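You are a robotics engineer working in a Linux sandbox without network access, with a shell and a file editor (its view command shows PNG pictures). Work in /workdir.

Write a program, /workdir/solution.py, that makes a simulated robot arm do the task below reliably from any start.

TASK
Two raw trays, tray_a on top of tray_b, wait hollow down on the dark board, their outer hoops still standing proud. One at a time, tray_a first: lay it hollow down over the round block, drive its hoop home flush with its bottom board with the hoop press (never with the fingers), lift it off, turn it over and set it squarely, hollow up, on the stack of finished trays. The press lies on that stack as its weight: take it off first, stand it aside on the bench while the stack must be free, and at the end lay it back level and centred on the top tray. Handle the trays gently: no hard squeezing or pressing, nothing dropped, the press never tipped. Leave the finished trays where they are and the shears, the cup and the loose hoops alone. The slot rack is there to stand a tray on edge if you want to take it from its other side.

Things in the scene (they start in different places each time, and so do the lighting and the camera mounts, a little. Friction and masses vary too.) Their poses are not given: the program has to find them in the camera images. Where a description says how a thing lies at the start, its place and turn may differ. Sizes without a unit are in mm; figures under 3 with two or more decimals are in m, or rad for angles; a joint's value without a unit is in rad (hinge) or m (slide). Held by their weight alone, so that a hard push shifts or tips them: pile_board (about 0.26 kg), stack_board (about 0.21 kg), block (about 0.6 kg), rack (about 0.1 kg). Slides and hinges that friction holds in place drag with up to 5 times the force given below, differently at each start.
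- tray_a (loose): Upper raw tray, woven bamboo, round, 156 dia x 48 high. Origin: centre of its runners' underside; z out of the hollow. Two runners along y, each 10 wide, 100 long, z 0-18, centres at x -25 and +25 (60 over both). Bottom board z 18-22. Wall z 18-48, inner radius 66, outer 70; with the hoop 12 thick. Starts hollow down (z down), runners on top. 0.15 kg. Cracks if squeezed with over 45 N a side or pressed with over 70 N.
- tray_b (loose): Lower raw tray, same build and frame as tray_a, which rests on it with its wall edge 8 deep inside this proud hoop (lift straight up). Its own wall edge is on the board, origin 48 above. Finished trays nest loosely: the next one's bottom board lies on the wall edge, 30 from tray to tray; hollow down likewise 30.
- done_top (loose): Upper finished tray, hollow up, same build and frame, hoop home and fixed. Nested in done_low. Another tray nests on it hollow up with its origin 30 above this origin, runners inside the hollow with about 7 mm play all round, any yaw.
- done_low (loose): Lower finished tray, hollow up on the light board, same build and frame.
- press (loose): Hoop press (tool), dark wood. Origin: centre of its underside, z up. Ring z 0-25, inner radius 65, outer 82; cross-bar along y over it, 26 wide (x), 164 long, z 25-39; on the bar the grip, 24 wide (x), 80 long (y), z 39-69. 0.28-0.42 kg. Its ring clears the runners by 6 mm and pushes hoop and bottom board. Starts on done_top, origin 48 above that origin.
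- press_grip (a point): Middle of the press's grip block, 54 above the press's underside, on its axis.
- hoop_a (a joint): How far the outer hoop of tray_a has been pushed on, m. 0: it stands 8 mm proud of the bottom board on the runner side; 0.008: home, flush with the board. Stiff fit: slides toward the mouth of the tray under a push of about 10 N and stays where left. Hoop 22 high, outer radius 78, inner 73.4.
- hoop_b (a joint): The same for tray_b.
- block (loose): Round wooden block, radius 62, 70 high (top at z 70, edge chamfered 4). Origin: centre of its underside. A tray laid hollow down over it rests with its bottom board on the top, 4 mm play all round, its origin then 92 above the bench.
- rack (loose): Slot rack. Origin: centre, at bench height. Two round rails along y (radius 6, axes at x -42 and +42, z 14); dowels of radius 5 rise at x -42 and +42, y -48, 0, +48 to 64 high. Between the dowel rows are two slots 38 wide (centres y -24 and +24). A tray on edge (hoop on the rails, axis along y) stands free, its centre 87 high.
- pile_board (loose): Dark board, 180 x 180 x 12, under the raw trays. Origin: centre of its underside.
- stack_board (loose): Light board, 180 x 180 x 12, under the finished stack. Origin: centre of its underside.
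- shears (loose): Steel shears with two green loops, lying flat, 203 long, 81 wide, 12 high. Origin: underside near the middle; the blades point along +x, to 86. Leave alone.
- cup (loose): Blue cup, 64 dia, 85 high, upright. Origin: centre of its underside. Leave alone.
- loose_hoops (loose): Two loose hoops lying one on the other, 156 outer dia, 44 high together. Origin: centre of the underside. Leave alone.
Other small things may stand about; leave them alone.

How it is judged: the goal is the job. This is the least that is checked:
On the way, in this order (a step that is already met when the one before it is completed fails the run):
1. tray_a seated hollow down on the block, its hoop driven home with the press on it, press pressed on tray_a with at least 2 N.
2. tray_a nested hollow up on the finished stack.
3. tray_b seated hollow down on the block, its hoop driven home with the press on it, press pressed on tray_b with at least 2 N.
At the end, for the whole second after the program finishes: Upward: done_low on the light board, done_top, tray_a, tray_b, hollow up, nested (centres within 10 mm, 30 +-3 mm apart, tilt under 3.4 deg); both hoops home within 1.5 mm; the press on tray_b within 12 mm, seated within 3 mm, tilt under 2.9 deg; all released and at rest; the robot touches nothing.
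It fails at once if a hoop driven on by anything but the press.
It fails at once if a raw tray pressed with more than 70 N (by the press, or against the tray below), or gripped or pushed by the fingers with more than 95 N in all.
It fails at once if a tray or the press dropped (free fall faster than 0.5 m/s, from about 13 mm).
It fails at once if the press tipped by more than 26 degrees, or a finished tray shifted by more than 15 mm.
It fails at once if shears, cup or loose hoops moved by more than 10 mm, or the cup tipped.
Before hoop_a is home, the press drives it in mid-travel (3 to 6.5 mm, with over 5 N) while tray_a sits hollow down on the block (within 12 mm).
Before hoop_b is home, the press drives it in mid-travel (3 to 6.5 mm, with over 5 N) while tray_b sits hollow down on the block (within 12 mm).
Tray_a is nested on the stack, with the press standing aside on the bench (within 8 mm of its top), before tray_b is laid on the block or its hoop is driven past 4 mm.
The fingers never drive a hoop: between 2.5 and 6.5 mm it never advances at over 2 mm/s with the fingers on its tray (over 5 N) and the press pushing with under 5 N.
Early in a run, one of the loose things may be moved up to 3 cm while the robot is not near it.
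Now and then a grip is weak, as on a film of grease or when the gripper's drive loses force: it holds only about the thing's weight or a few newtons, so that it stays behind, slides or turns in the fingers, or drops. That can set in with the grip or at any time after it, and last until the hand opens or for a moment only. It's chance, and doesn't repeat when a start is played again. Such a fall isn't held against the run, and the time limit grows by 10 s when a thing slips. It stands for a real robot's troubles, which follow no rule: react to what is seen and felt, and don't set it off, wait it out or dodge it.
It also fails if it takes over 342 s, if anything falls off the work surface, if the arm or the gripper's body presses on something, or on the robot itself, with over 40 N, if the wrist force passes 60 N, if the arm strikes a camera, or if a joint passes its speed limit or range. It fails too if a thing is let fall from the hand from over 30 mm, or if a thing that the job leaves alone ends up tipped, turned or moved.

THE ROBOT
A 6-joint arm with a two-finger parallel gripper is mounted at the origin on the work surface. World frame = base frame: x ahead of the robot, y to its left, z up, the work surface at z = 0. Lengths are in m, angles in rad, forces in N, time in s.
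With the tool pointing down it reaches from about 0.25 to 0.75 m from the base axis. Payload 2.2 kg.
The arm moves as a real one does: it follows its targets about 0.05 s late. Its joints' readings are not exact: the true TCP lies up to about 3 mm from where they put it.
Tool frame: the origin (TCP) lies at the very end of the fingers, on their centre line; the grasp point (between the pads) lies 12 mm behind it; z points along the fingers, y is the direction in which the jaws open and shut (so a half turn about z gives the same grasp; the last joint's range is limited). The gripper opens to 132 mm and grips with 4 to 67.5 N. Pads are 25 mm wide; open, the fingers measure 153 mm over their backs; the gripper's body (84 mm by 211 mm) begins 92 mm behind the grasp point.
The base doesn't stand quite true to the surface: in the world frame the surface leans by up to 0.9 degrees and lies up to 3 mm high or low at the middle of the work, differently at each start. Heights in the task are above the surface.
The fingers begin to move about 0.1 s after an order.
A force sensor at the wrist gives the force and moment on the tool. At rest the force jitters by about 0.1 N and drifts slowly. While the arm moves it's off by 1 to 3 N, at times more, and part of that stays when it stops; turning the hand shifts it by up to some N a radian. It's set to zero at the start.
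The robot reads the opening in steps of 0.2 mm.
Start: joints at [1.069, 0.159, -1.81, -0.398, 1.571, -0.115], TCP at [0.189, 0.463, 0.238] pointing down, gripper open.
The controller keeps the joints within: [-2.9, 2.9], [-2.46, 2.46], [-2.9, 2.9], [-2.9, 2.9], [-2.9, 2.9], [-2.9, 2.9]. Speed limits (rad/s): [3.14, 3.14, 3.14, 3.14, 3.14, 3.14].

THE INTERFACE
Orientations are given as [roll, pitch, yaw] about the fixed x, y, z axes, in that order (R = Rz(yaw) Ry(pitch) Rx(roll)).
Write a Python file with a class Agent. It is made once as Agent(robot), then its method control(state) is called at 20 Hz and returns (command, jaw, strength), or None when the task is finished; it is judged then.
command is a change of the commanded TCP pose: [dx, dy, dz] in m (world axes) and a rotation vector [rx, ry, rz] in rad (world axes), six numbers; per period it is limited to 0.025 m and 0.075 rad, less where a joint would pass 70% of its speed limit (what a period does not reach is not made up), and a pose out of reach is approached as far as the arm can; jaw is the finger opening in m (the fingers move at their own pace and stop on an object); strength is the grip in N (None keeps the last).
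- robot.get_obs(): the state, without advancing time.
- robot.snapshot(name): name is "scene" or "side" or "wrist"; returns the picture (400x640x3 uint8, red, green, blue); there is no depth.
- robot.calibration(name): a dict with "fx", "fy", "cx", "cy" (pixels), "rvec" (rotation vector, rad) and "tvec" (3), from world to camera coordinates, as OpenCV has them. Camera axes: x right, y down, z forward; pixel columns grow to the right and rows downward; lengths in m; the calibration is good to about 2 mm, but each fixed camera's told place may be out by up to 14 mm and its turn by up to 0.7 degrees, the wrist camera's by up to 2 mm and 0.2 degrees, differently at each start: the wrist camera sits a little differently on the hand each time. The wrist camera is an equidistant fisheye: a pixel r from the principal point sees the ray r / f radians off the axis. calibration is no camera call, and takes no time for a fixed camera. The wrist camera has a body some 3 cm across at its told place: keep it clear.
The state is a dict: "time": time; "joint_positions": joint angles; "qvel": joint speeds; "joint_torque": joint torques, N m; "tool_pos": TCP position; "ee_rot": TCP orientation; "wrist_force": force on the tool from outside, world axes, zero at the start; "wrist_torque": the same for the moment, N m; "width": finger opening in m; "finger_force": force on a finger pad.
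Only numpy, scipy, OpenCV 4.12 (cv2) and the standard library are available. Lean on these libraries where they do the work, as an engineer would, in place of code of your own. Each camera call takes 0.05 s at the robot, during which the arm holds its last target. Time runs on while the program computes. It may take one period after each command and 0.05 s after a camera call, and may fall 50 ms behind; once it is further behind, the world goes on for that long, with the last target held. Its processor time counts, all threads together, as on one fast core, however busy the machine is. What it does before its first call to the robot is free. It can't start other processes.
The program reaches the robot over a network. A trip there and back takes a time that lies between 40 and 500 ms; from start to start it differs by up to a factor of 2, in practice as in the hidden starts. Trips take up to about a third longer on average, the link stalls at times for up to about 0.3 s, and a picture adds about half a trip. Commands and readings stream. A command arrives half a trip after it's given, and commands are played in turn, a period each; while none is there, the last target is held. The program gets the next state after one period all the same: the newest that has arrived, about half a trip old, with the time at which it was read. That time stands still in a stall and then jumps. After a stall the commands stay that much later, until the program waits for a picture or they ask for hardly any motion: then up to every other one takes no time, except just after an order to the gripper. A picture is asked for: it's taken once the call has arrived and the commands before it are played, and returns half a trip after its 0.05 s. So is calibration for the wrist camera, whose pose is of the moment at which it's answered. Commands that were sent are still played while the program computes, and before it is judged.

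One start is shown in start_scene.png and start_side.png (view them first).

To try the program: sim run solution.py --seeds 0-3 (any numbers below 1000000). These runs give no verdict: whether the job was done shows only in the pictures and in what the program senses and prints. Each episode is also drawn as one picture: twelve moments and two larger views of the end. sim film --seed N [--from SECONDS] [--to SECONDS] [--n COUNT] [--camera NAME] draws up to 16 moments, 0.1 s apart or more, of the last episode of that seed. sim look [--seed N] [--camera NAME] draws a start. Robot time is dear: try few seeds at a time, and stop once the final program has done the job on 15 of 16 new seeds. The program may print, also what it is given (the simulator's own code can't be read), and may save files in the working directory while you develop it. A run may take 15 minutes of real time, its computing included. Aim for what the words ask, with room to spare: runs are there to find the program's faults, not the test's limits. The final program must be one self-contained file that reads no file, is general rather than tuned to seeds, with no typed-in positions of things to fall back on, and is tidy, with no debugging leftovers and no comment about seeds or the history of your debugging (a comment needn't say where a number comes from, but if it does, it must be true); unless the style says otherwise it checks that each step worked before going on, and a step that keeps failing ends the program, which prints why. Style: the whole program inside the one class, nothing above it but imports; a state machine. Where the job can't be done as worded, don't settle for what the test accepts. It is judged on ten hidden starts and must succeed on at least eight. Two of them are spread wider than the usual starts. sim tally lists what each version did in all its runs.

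View /workdir/start_scene.png

View /workdir/start_side.png

```bash
cd /workdir; ls -la; sim --help; sim run --help; sim film --help; sim look --help; nproc; python3 -V
```

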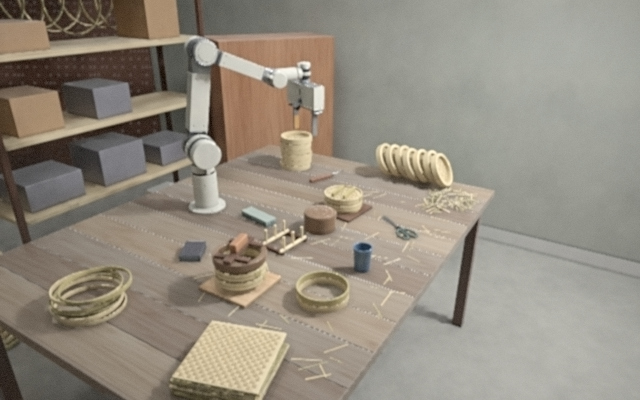

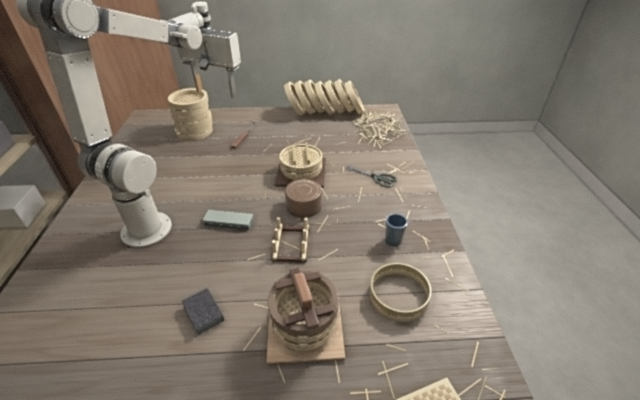

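```text
total 676
drwxr-xr-x  3 agent agent   4096 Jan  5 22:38 .
drwxr-xr-x 23 root  root    4096 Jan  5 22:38 ..
drwxr-xr-x  2 agent agent   4096 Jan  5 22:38 pics
-rw-r--r--  1 agent agent 347334 Jan  1  1970 start_scene.png
-rw-r--r--  1 agent agent 328648 Jan  1  1970 start_side.png
usage: sim [-h] {run,look,film,tally} ...

positional arguments:
  {run,look,film,tally}

options:
  -h, --help            show this help message and exit
usage: sim run [-h] [--seeds SEEDS] [--film] program

positional arguments:
  program

options:
  -h, --help     show this help message and exit
  --seeds SEEDS
  --film
usage: sim film [-h] [--seed SEED] [--from START] [--to STOP] [--n N]
                [--camera CAMERA]

options:
  -h, --help       show this help message and exit
  --seed SEED
  --from START
  --to STOP
  --n N
  --camera CAMERA
usage: sim look [-h] [--seed SEED] [--camera CAMERA]

options:
  -h, --help       show this help message and exit
  --seed SEED
  --camera CAMERA
4
Python 3.13.15
```

```bash
cd /workdir; for s in 0 1 2 3 4 5; do sim look --seed $s --camera side; done; sim look --seed 0 --camera wrist; sim look --seed 1; ls pics; sim tally; python3 -c "import matplotlib" ; pip list 2>/dev/null
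```

```text
picture: /workdir/pics/look_1.png
picture: /workdir/pics/look_2.png
picture: /workdir/pics/look_3.png
picture: /workdir/pics/look_4.png
picture: /workdir/pics/look_5.png
picture: /workdir/pics/look_6.png
picture: /workdir/pics/look_7.png
picture: /workdir/pics/look_8.png
look_1.png
look_2.png
look_3.png
look_4.png
look_5.png
look_6.png
look_7.png
look_8.png
no runs yet
Traceback (most recent call last):
  File "<string>", line 1, in <module>
    import matplotlib
ModuleNotFoundError: No module named 'matplotlib'
```

```bash
cd /workdir; python3 -c "
import cv2,numpy as np
I=[cv2.imread(f'pics/look_{i}.png') for i in range(1,9)]
print([i.shape for i in I])
cv2.imwrite('m.png',np.vstack([np.hstack(I[i:i+2]) for i in (0,2,4,6)]))"
```

View /workdir/m.png

```text
[(400, 640, 3), (400, 640, 3), (400, 640, 3), (400, 640, 3), (400, 640, 3), (400, 640, 3), (400, 640, 3), (400, 640, 3)]
```

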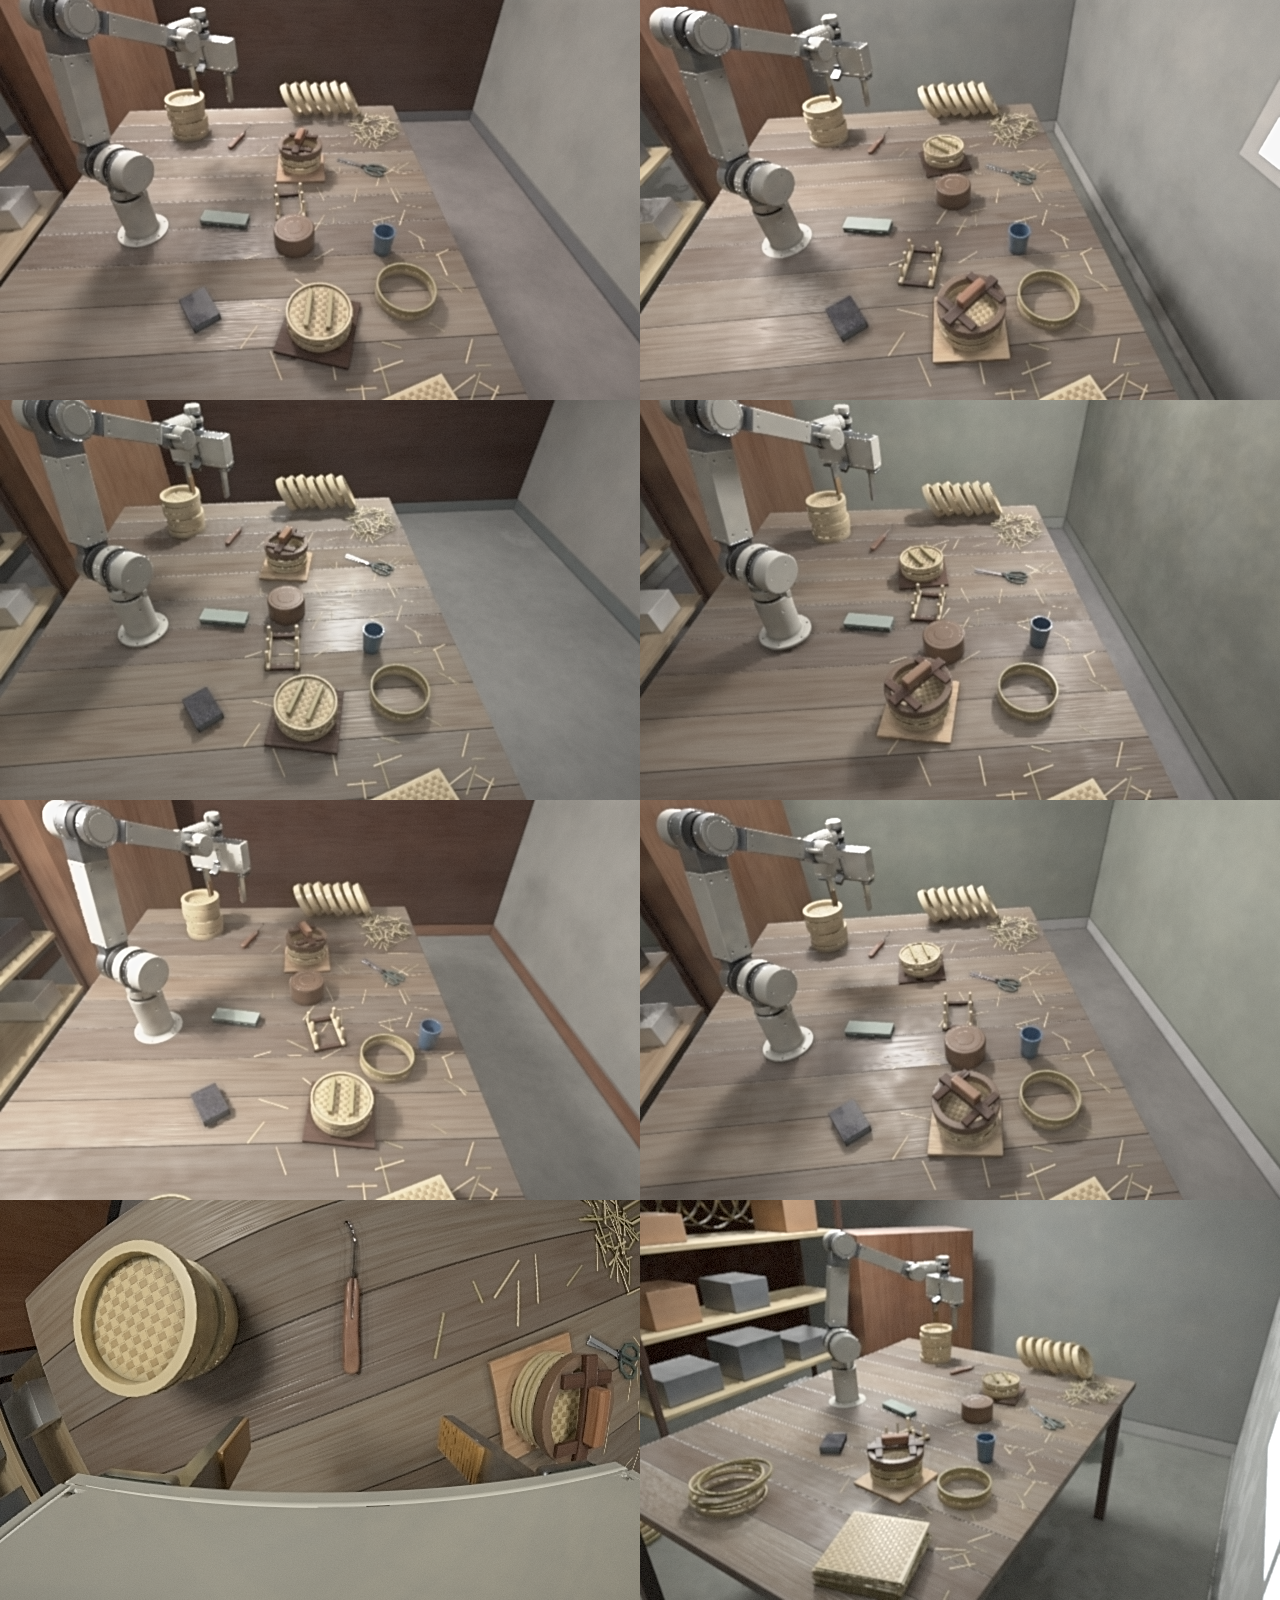

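```bash
mkdir -p /workdir/dev/data; cd /workdir; cat > dev/ex1.py <<'E'
import numpy as np, cv2, pickle, time
from scipy.spatial.transform import Rotation as Ro
class Agent:
    def __init__(s, robot):
        s.r=robot; s.g=None; s.log=[]; s.pics=[]
    def control(s, st):
        s.st=st
        if s.g is None:
            print(st)
            s.p=np.array(st['tool_pos']); s.R=Ro.from_euler('xyz',st['ee_rot']); s.g=s.run()
        s.log.append((dict(st),s.p.copy(),s.R.as_matrix()))
        try: c=next(s.g)
        except StopIteration:
            pickle.dump((s.log,s.pics),open('/workdir/dev/data/ex1_%d.pkl'%(time.time()*1000%1e8),'wb')); return None
        return c,s.jaw,20
    jaw=0.132
    def move(s,p,R,v=0.3,w=1.0):
        p=np.array(p);d=p-s.p;r=(R*s.R.inv()).as_rotvec()
        n=int(max(np.linalg.norm(d)/v,np.linalg.norm(r)/w,0.2)*1.5*20)+1
        u=np.linspace(0,1,n+1);u=3*u**2-2*u**3
        for du in np.diff(u):
            s.p=s.p+d*du;s.R=Ro.from_rotvec(r*du)*s.R
            yield np.r_[d*du,r*du]
        for i in range(6): yield np.zeros(6)
    def snap(s,n='wrist'):
        t0=s.r.get_obs()['time'];im=s.r.snapshot(n);t1=s.r.get_obs()['time'];c=s.r.calibration(n);o=s.r.get_obs()
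        print(n,t0,t1,o['time'],np.round(np.array(o['tool_pos'])-s.p,4),np.round(o['joint_positions'],2),np.round(o['wrist_force'],1))
        s.pics.append((n,im,c,dict(o)))
    def run(s):
        for n in('scene','side','wrist'): s.snap(n); print(s.pics[-1][2])
        R0=s.R
        print(R0.as_matrix())
        y0=s.st['ee_rot'][2]
        def D(y,t=0,u=0): return Ro.from_euler('x',t)*Ro.from_euler('y',u)*Ro.from_euler('xyz',[np.pi,0,y0-1.184+y])
        for p,R in [((.36,.25,.25),D(0)),((.36,0,.25),D(0)),((.36,-.25,.25),D(0)),((.42,-.25,.18),D(0)),((.42,-.1,.2),D(1.57)),((.42,0,.2),D(1.57,.8)),((.42,0,.2),D(1.57,-.8)),((.45,.1,.25),D(0,0,-.6)),((.42,.28,.18),D(0))]:
            yield from s.move(p,R); s.snap(); s.snap('side');s.snap('scene')
        s.jaw=0.0
        for i in range(40): yield np.zeros(6)
        s.snap()
E
time sim run dev/ex1.py --seeds 0; ls dev/data pics
```

```text
seed 0: ran (27.49 s, 0.06 s of it while the program computed)
  peaks (forces smoothed over 0.04 s; joint_speed as a share of its limit): {'wrist_N': 4.13, 'joint_speed': 0.49}
  printed:
    {'time': 0.0, 'joint_positions': array([ 1.06938931,  0.15945764, -1.81061871, -0.39712522,  1.57079873,
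           -0.11463586]), 'qvel': array([ 1.44875610e-03, -8.36651740e-04, -2.43929470e-03, -6.66103809e-04,
           -2.14026670e-03,  5.93176700e-05]), 'joint_torque': array([ 3.95261265e-03, -2.29480411e+01,  1.17447847e+01, -3.03261804e+00,
           -7.32453497e-03,  2.20328902e-02]), 'tool_pos': array([0.18839319, 0.4626223 , 0.23760977]), 'ee_rot': array([-3.14134379e+00,  2.14038449e-03,  1.18402543e+00]), 'wrist_force': array([0., 0., 0.]), 'wrist_torque': array([-5.97018728e-05, -8.40024424e-04,  5.08139510e-04]), 'finger_force': 0.0, 'width': 0.132431}
    scene 0.0 0.125 0.125 [-0. -0. -0.] [ 1.07  0.16 -1.81 -0.4   1.57 -0.11] [ 0.1 -0.   0. ]
    {'fx': 472.989447496537, 'fy': 472.989447496537, 'cx': 324.68999052694573, 'cy': 207.00054306946902, 'rvec': array([ 1.95644069,  0.54616693, -0.33866624]), 'tvec': array([-0.48777164, -0.01503309,  1.97298075])}
    side 0.125 0.2667 0.2667 [-0. -0. -0.] [ 1.07  0.16 -1.81 -0.4   1.57 -0.11] [-0.  -0.1 -0. ]
    {'fx': 370.9372614095939, 'fy': 370.9372614095939, 'cx': 325.57713302497285, 'cy': 199.34736045657982, 'rvec': array([ 2.25244032, -0.07765019,  0.03676999]), 'tvec': array([-0.57231641,  0.10341944,  1.18132905])}
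    wrist 0.2667 0.4667 0.55 [-0. -0. -0.] [ 1.07  0.16 -1.81 -0.4   1.57 -0.11] [-0.1 -0.2 -0.1]
    {'fx': 309.70691628693146, 'fy': 309.70691628693146, 'cx': 320.44615808023786, 'cy': 196.408610371321, 'rvec': array([-2.8669943,  0.5614838,  0.0627613]), 'tvec': array([0.01607669, 0.45887688, 0.55190595])}
    [[ 3.77198947e-01  9.26131674e-01 -1.03783061e-03]
     [ 9.26129782e-01 -3.77200293e-01 -1.88840626e-03]
     [-2.14038286e-03 -2.48860978e-04 -9.99997678e-01]]
    wrist 2.65 2.8417 2.9167 [0.0004 0.     0.002 ] [ 0.48 -0.02 -1.96 -0.37  1.57  0.48] [ 0.9 -0.6 -0. ]
    side 2.9167 3.0917 3.0917 [0.0004 0.     0.0012] [ 0.48 -0.02 -1.96 -0.37  1.57  0.48] [ 0.9 -0.4 -0.1]
    scene 3.0917 3.2667 3.2667 [0.0005 0.0001 0.001 ] [ 0.48 -0.02 -1.96 -0.37  1.57  0.48] [ 0.9 -0.6 -0.1]
    wrist 4.8667 5.0417 5.1167 [0.0003 0.0001 0.0009] [-0.16 -0.24 -2.15 -0.33  1.57 -0.16] [ 0.6 -0.7 -0.1]
    side 5.1167 5.2833 5.2833 [0.0002 0.0001 0.0009] [-0.16 -0.25 -2.15 -0.33  1.57 -0.16] [ 0.7 -0.7 -0.1]
    scene 5.2833 5.4417 5.4417 [0.0002 0.0002 0.0008] [-0.16 -0.25 -2.15 -0.33  1.57 -0.16] [ 0.5 -0.6  0.1]
    wrist 7.0417 7.2083 7.2917 [-0.      0.0005  0.0008] [-0.74 -0.02 -1.96 -0.37  1.57 -0.74] [ 0.6 -0.4 -0.2]
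    side 7.2917 7.45 7.45 [0.0001 0.0004 0.0008] [-0.74 -0.02 -1.96 -0.37  1.57 -0.74] [ 0.8 -0.7  0. ]
    scene 7.45 7.6167 7.6167 [0.0001 0.0004 0.0008] [-0.74 -0.02 -1.96 -0.37  1.57 -0.74] [ 0.8 -0.6  0. ]
    wrist 8.4083 8.5917 8.6917 [ 0.0008 -0.0002  0.001 ] [-0.65  0.21 -1.97 -0.61  1.57 -0.65] [ 0.6 -0.7 -0. ]
    side 8.6917 8.85 8.85 [0.0006 0.0003 0.001 ] [-0.65  0.21 -1.97 -0.61  1.57 -0.65] [ 0.7 -0.6 -0.1]
    scene 8.85 9.025 9.025 [0.0005 0.0004 0.001 ] [-0.65  0.21 -1.97 -0.61  1.57 -0.65] [ 0.7 -0.8  0.1]
    wrist 11.7167 11.925 12.0167 [0.0003 0.0004 0.001 ] [-0.37  0.03 -2.1  -0.56  1.57 -1.94] [-0.2  0.  -0.1]
    side 12.0167 12.175 12.175 [0.0003 0.0005 0.001 ] [-0.37  0.03 -2.1  -0.56  1.57 -1.94] [-0.3 -0.2 -0.1]
    scene 12.175 12.3417 12.3417 [0.0003 0.0006 0.001 ] [-0.37  0.03 -2.1  -0.56  1.57 -1.94] [-0.2 -0.  -0.1]
    wrist 13.8917 14.0583 14.1333 [-0.      0.0007  0.0009] [-0.54  0.16 -1.96 -0.05  2.23 -2.29] [-0.4 -0.   0.7]
    side 14.1333 14.2917 14.2917 [0.0001 0.0005 0.0009] [-0.54  0.16 -1.96 -0.05  2.23 -2.29] [-0.5  0.1  0.7]
    scene 14.2917 14.4583 14.4583 [0.0001 0.0005 0.0009] [-0.54  0.16 -1.96 -0.05  2.23 -2.29] [-0.4 -0.2  0.7]
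    wrist 17.2 17.425 17.5 [0.0002 0.0004 0.0009] [ 0.3   0.18 -2.06 -0.38  0.82 -1.16] [-0.5 -0.5 -0.6]
    side 17.5 17.675 17.675 [0.0002 0.0004 0.0009] [ 0.3   0.18 -2.06 -0.38  0.82 -1.16] [-0.5 -0.5 -0.8]
    scene 17.675 17.85 17.85 [0.0002 0.0004 0.0009] [ 0.3   0.18 -2.06 -0.38  0.82 -1.16] [-0.5 -0.4 -0.9]
    wrist 21.1417 21.3167 21.4 [0.0006 0.0004 0.0016] [ 0.14  0.04 -2.52 -1.59  1.49  0.12] [ 0.7 -0.4  0.6]
    side 21.4 21.5667 21.5667 [0.0003 0.0005 0.0011] [ 0.14  0.04 -2.52 -1.59  1.49  0.12] [ 0.8 -0.4  0.4]
    scene 21.5667 21.7333 21.7333 [0.0003 0.0005 0.001 ] [ 0.14  0.04 -2.52 -1.59  1.49  0.12] [ 0.7 -0.5  0.4]
    wrist 23.0333 23.2417 23.3083 [-0.0005 -0.0003 -0.001 ] [ 0.48  0.25 -1.92 -0.6   1.57  0.48] [ 0.6 -0.5  0. ]
    side 23.3083 23.475 23.475 [ 0.      0.     -0.0003] [ 0.48  0.25 -1.92 -0.6   1.57  0.48] [ 0.7 -0.8 -0. ]
    scene 23.475 23.6333 23.6333 [ 0.0001  0.0001 -0.0001] [ 0.48  0.25 -1.92 -0.6   1.57  0.48] [ 0.8 -0.8 -0. ]
    wrist 25.6417 26.0167 26.0917 [0.0003 0.0003 0.0009] [ 0.48  0.25 -1.92 -0.6   1.57  0.48] [ 0.8 -0.9 -0. ]
seed 0 drawn, picture: /workdir/pics/film_1_0.png
1 run
dev/data:
ex1_13751933.pkl

pics:
film_1_0.png
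look_1.png
look_2.png
look_3.png
look_4.png
look_5.png
look_6.png
look_7.png
look_8.png

real	0m25.897s
user	0m0.033s
sys	0m0.004s
```

```bash
cd /workdir; cat > dev/a1.py <<'E'
import pickle,glob,cv2,numpy as np
from scipy.spatial.transform import Rotation as Ro
np.set_printoptions(precision=4,suppress=True,linewidth=160)
log,pics=pickle.load(open(glob.glob('dev/data/ex1*')[0],'rb'))
W=[p for p in pics if p[0]=='wrist']
for n,im,c,o in W:
    Rc=Ro.from_rotvec(c['rvec']).as_matrix().T; pc=-Rc@c['tvec']; R=Ro.from_euler('xyz',o['ee_rot']).as_matrix()
    print(R.T@(pc-o['tool_pos']),Ro.from_matrix(R.T@Rc).as_rotvec())
print(R.T@Rc)
for n,im,c,o in pics[:2]:
    Rc=Ro.from_rotvec(c['rvec']).as_matrix().T; print(n,-Rc@c['tvec'])
I=[w[1][...,::-1] for w in W[1:]]
cv2.imwrite('m.png',np.vstack([np.hstack(I[i:i+2]) for i in (0,2,4,8)]))
I=[p[1][...,::-1] for p in pics if p[0]!='wrist']
cv2.imwrite('m2.png',np.vstack([np.hstack(I[i:i+2]) for i in (4,10,12,14)]))
E
python3 dev/a1.py
```

View /workdir/m.png

View /workdir/m2.png

```text
[ 0.0699 -0.0162 -0.199 ] [-0.1742 -0.1735  1.5638]
[ 0.0699 -0.0162 -0.199 ] [-0.1742 -0.1735  1.5638]
[ 0.0699 -0.0162 -0.199 ] [-0.1742 -0.1735  1.5638]
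[ 0.0699 -0.0162 -0.199 ] [-0.1742 -0.1735  1.5638]
[ 0.0699 -0.0161 -0.199 ] [-0.1742 -0.1735  1.5639]
[ 0.0699 -0.0162 -0.199 ] [-0.1743 -0.1735  1.5638]
[ 0.0699 -0.0162 -0.199 ] [-0.1742 -0.1735  1.5638]
[ 0.0699 -0.0162 -0.199 ] [-0.1742 -0.1735  1.5639]
[ 0.0699 -0.0162 -0.199 ] [-0.1742 -0.1735  1.5638]
[ 0.0699 -0.0162 -0.1989] [-0.1742 -0.1735  1.5638]
[ 0.0699 -0.0162 -0.199 ] [-0.1742 -0.1735  1.5638]
[[ 0.0001 -0.9756 -0.2196]
 [ 1.     -0.      0.0005]
 [-0.0005 -0.2196  0.9756]]
scene [ 1.3364 -1.2829  0.8362]
side [ 0.5125 -0.8887  0.8255]
```

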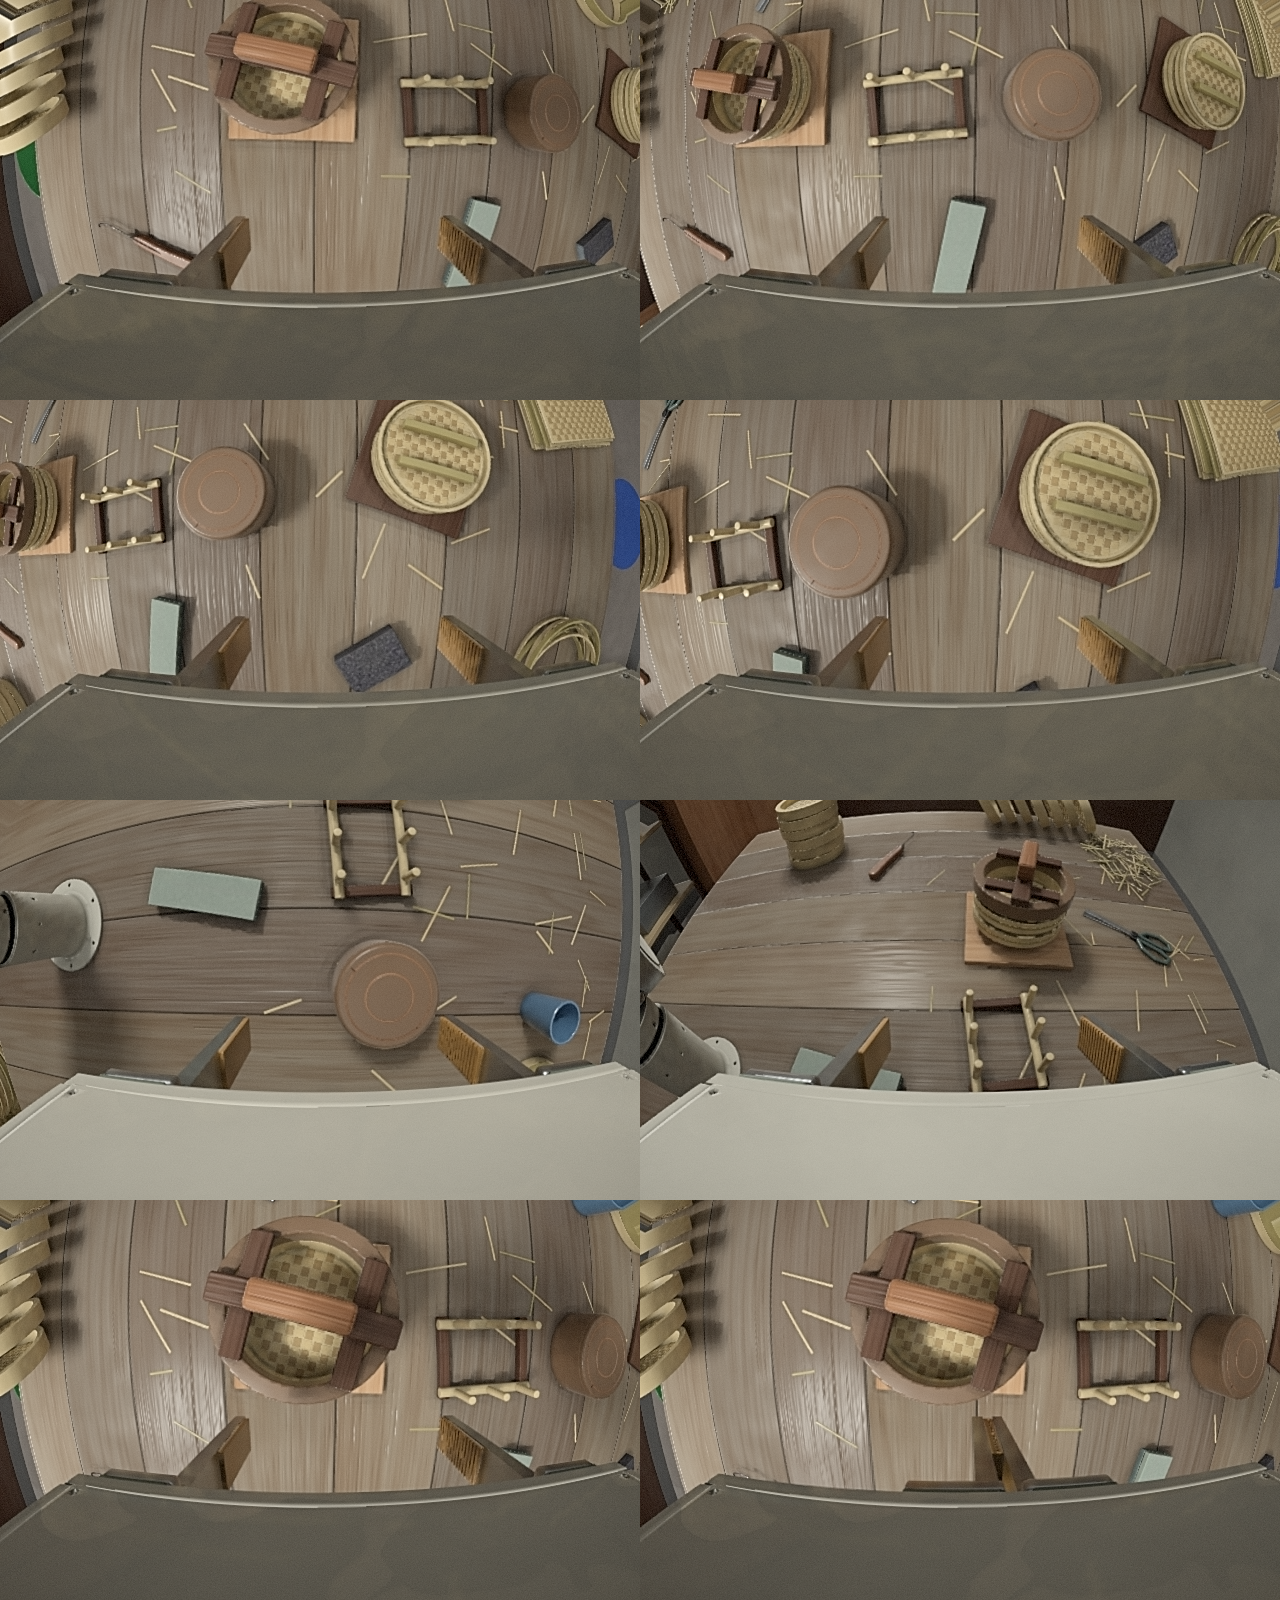

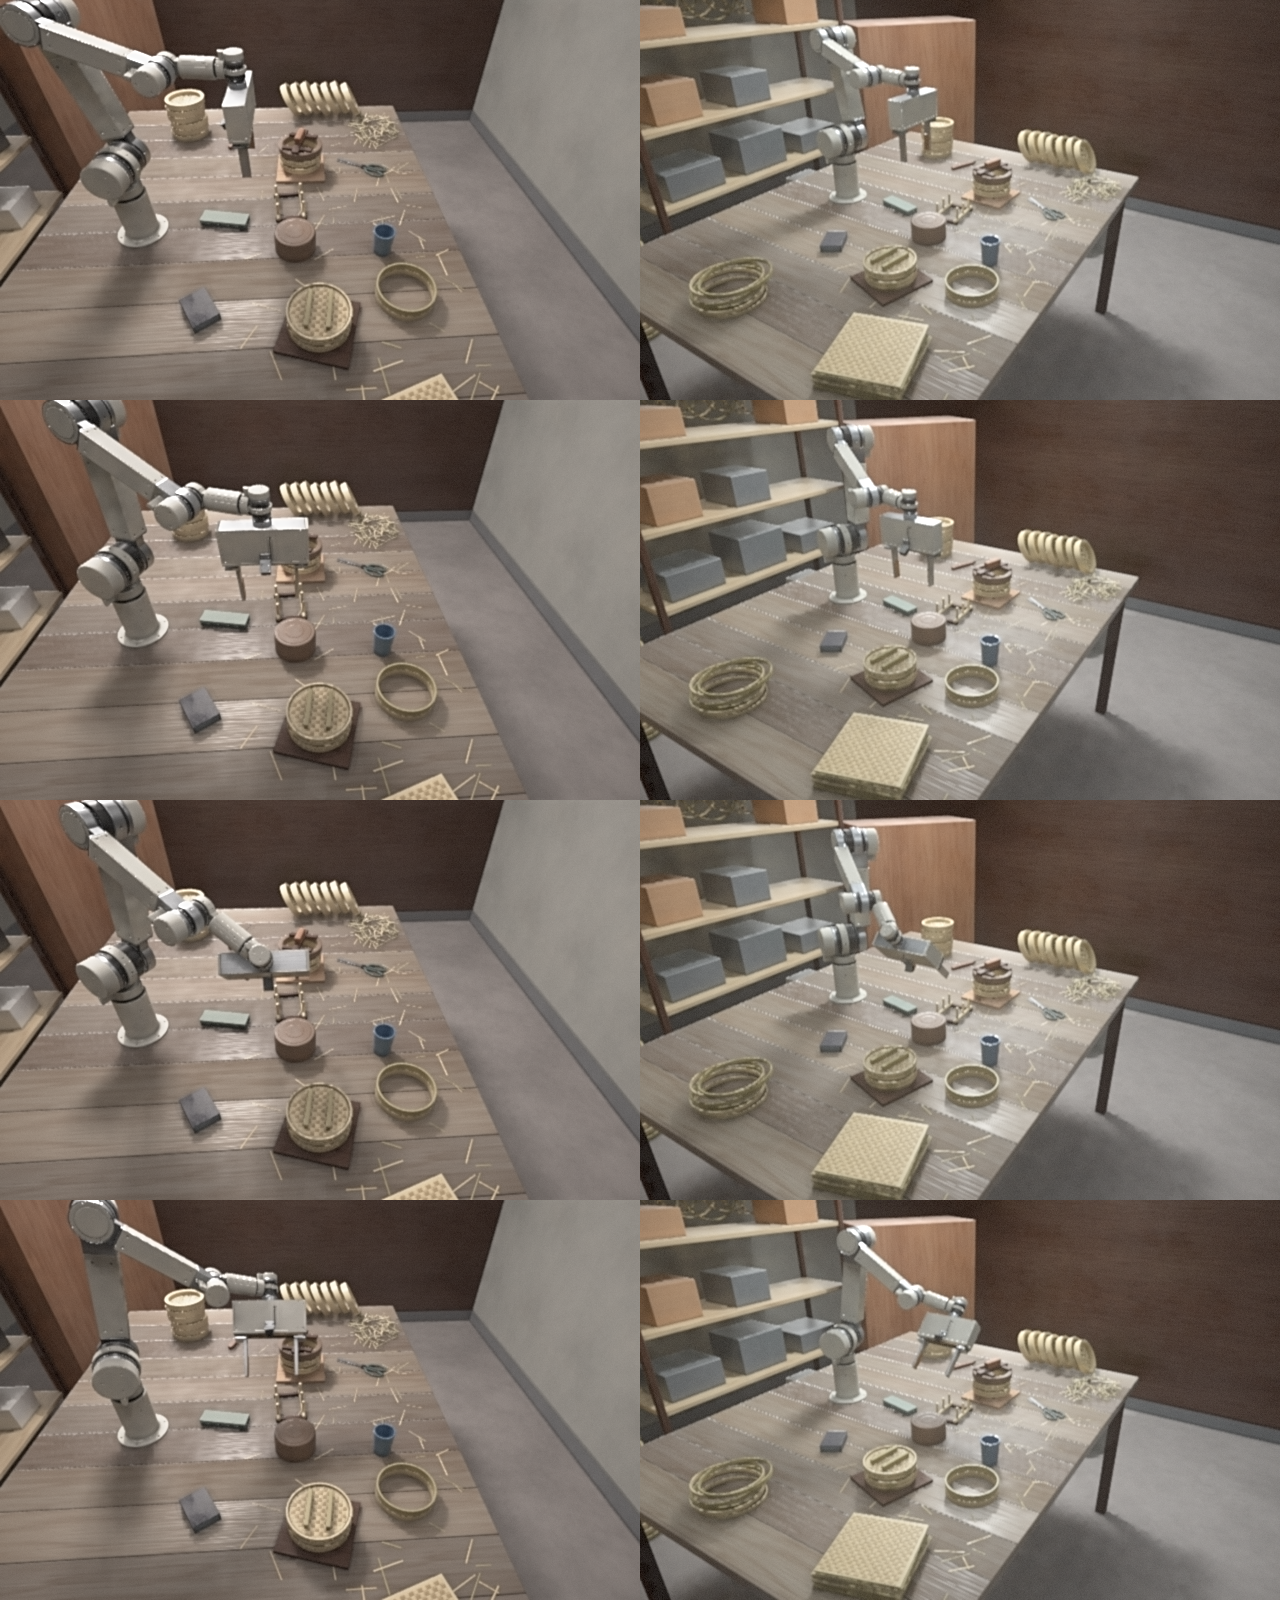

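```bash
cd /workdir; cat > dev/a2.py <<'E'
import pickle,glob,cv2,numpy as np
from scipy.spatial.transform import Rotation as Ro
from scipy.optimize import least_squares
np.set_printoptions(precision=4,suppress=True,linewidth=160)
log,pics=pickle.load(open(glob.glob('dev/data/ex1*')[0],'rb'))
Q=np.array([l[0]['joint_positions'] for l in log]);P=np.array([l[0]['tool_pos'] for l in log]);R=Ro.from_euler('xyz',[l[0]['ee_rot'] for l in log])
import itertools
best=[]
for s in itertools.product([1,-1],repeat=5):
  for a5 in 'xz':
    for a6 in 'xyz':
      if a6==a5: continue
      F=[Ro.from_euler('z',Q[:,:1])]
      for i,a in enumerate('yyy'+a5+a6): F.append(F[-1]*Ro.from_euler(a,s[i]*Q[:,i+1:i+2]))
      E=F[-1].inv()*R; e=(E*E[0].inv()).magnitude().max()
      best.append((e,s,a5,a6,F,E[0]))
best.sort(key=lambda b:b[0])
for b in best[:3]: print(b[:4])
F=best[0][4];print(best[0][5].as_matrix())
A=np.concatenate([f.as_matrix() for f in F],2).reshape(-1,18)
x=np.linalg.lstsq(A,P.ravel(),rcond=1e-4)[0];print(x.reshape(6,3),np.abs(A@x-P.ravel()).max())
for l in log[30:100:2]: print(round(l[0]['time'],2),(l[0]['tool_pos']-l[1])*1000,l[0]['wrist_force'],l[0]['wrist_torque'])
print([round(l[0]['width'],4) for l in log[-42:]])
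W=[p[1][...,::-1] for p in pics if p[0]=='wrist']
z=lambda im,x,y:cv2.resize(im[y:y+210,x:x+210],None,fx=3,fy=3,interpolation=cv2.INTER_CUBIC)
cv2.imwrite('m.png',np.vstack([np.hstack([z(W[9],200,5),z(W[4],340,0)]),np.hstack([z(W[2],200,10),z(W[10],250,150)])]))
E
python3 dev/a2.py
```

View /workdir/m.png

```text
(np.float64(1.0576294775109603e-15), (1, -1, 1, 1, -1), 'z', 'y')
(np.float64(0.8090918203422438), (-1, -1, 1, 1, -1), 'z', 'y')
(np.float64(0.978248735199515), (1, 1, -1, -1, -1), 'z', 'y')
[[ 0. -1.  0.]
 [ 0. -0. -1.]
 [ 1.  0.  0.]]
[[ 0.      0.0143  0.2472]
 [-0.      0.0143  0.3709]
 [-0.      0.0143  0.2933]
 [-0.      0.0143  0.0838]
 [-0.     -0.1307  0.0838]
 [ 0.     -0.1307  0.    ]] 6.661338147750939e-16
2.05 [-13.9182  19.9279   1.2852] [ 1.9371 -0.6628  0.27  ] [-0.0637 -0.0532 -0.008 ]
2.15 [-11.069   15.6381   0.9013] [ 0.5124 -0.4013 -0.3528] [-0.0682 -0.0469 -0.0144]
2.25 [-8.0818 10.4256  0.1744] [ 1.3287 -1.0564  0.5182] [-0.0814 -0.0562 -0.0036]
2.35 [-4.7152  4.2593 -0.4523] [ 1.1506 -1.2065 -0.2843] [-0.1065 -0.0605 -0.0214]
2.45 [-1.509   0.1688  0.1488] [ 1.0106 -0.936  -0.27  ] [-0.1061 -0.0688 -0.0101]
2.53 [-0.3023 -0.2094  1.1375] [ 0.3078 -0.8496  0.2117] [-0.0555 -0.0365 -0.0048]
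2.65 [ 0.0157 -0.0562  1.6519] [ 0.9498 -0.6742 -0.1347] [-0.0509 -0.0245 -0.0176]
3.37 [0.5118 4.2956 0.958 ] [ 0.7667 -0.8232 -0.0537] [-0.0429 -0.0249 -0.0209]
3.47 [ 1.0483 15.2539  0.9644] [ 0.3974 -0.1348 -0.0619] [ 0.0027  0.0098 -0.0147]
3.55 [ 2.0453 27.4382  1.0337] [ 1.3391  0.2367 -0.3356] [ 0.0868 -0.0522 -0.0199]
3.67 [ 1.1305 31.2788  0.4073] [ 0.3326 -0.3327 -0.4327] [ 0.0059 -0.0148 -0.02  ]
3.75 [ 1.0956 39.7576  0.592 ] [ 0.7062 -0.1197 -0.2893] [ 0.0043 -0.0268 -0.0076]
3.86 [ 1.2116 41.014   0.8433] [ 1.0784 -0.2877 -0.1721] [-0.0225 -0.0176 -0.01  ]
3.97 [ 1.2416 39.8473  0.9718] [ 0.5366 -0.6099 -0.4838] [-0.0257 -0.0418 -0.0061]
4.07 [ 1.3045 39.07    1.1266] [ 0.8224 -1.3927  1.1402] [-0.0338 -0.0278  0.0147]
4.17 [ 1.4313 38.7254  1.3197] [ 0.6759 -1.6923  0.026 ] [-0.0092 -0.0387 -0.0046]
4.27 [ 1.4755 34.1705  1.3955] [ 0.9344 -1.6523  0.4029] [-0.0723 -0.0158 -0.014 ]
4.36 [ 1.5167 29.4074  1.4813] [ 0.5674 -1.1766 -0.5854] [-0.0899 -0.0176 -0.0074]
4.47 [ 1.5786 18.934   1.5307] [ 0.6368 -0.4681 -0.7569] [-0.0819 -0.0184 -0.0108]
4.57 [1.6047 8.4391 1.5106] [ 1.1036 -1.1748 -0.4088] [-0.1107 -0.014  -0.0068]
4.66 [1.4532 1.0528 1.3717] [ 0.9307 -1.9849 -0.0925] [-0.1389 -0.0363 -0.014 ]
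4.77 [ 0.8909 -0.2954  1.0565] [ 0.5086 -0.8578 -0.1281] [-0.0355 -0.0216 -0.0083]
4.87 [ 0.534  -0.2319  0.9604] [ 0.6491 -0.6946  0.0244] [-0.051  -0.0066 -0.0056]
5.54 [0.1648 4.3921 0.8492] [ 0.7115 -0.8054 -0.1945] [-0.0386 -0.0187 -0.0125]
5.63 [ 0.1701 15.4193  0.8413] [ 0.3328  0.6269 -0.0138] [ 0.0529 -0.0085  0.0028]
5.74 [ 0.051  24.1576  0.8661] [ 1.1452 -0.316   0.6203] [ 0.0193 -0.0216 -0.0137]
5.83 [-0.6188 32.567   0.8478] [ 1.2484 -0.6753 -0.1868] [ 0.0157 -0.0439 -0.0072]
5.94 [-2.7533 36.5381  0.1686] [ 1.4991 -0.1214  0.671 ] [-0.009  -0.0094 -0.0245]
6.04 [-4.4285 40.3603 -1.1812] [ 1.2209 -0.493   0.0188] [-0.002   0.0001 -0.0044]
6.13 [-4.1381 44.0949 -0.9009] [ 0.0303 -0.6291  0.1276] [-0.0313 -0.0322 -0.0169]
6.23 [-3.8997 43.6958 -0.6992] [-0.1613 -1.074   0.2648] [-0.0453 -0.027  -0.0104]
6.34 [-3.6763 39.1106 -0.617 ] [ 0.1328 -1.1512  0.4177] [-0.0515 -0.027  -0.0134]
6.44 [-3.5239 34.9256 -0.5375] [ 0.2471 -0.8294 -0.6169] [-0.0653 -0.0341 -0.0191]
6.54 [-3.3944 28.8727 -0.5113] [-0.0198 -1.7939  0.0618] [-0.0692 -0.0285 -0.0071]
6.63 [-3.2984 22.4032 -0.5101] [ 0.5799 -1.2429 -0.0959] [-0.0782 -0.0249  0.0002]
[0.1319, 0.1319, 0.1319, 0.1319, 0.1319, 0.1319, 0.1206, 0.108, 0.0945, 0.0828, 0.0782, 0.0782, 0.0782, 0.0782, 0.0122, 0.0035, 0.0012, 0.0005, 0.0005, 0.0005, 0.0005, 0.0005, 0.0005, 0.0005, 0.0005, 0.0005, 0.0005, 0.0005, 0.0005, 0.0005, 0.0005, 0.0005, 0.0005, 0.0005, 0.0005, 0.0005, 0.0005, 0.0005, 0.0005, 0.0005, 0.0005, 0.0005]
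```

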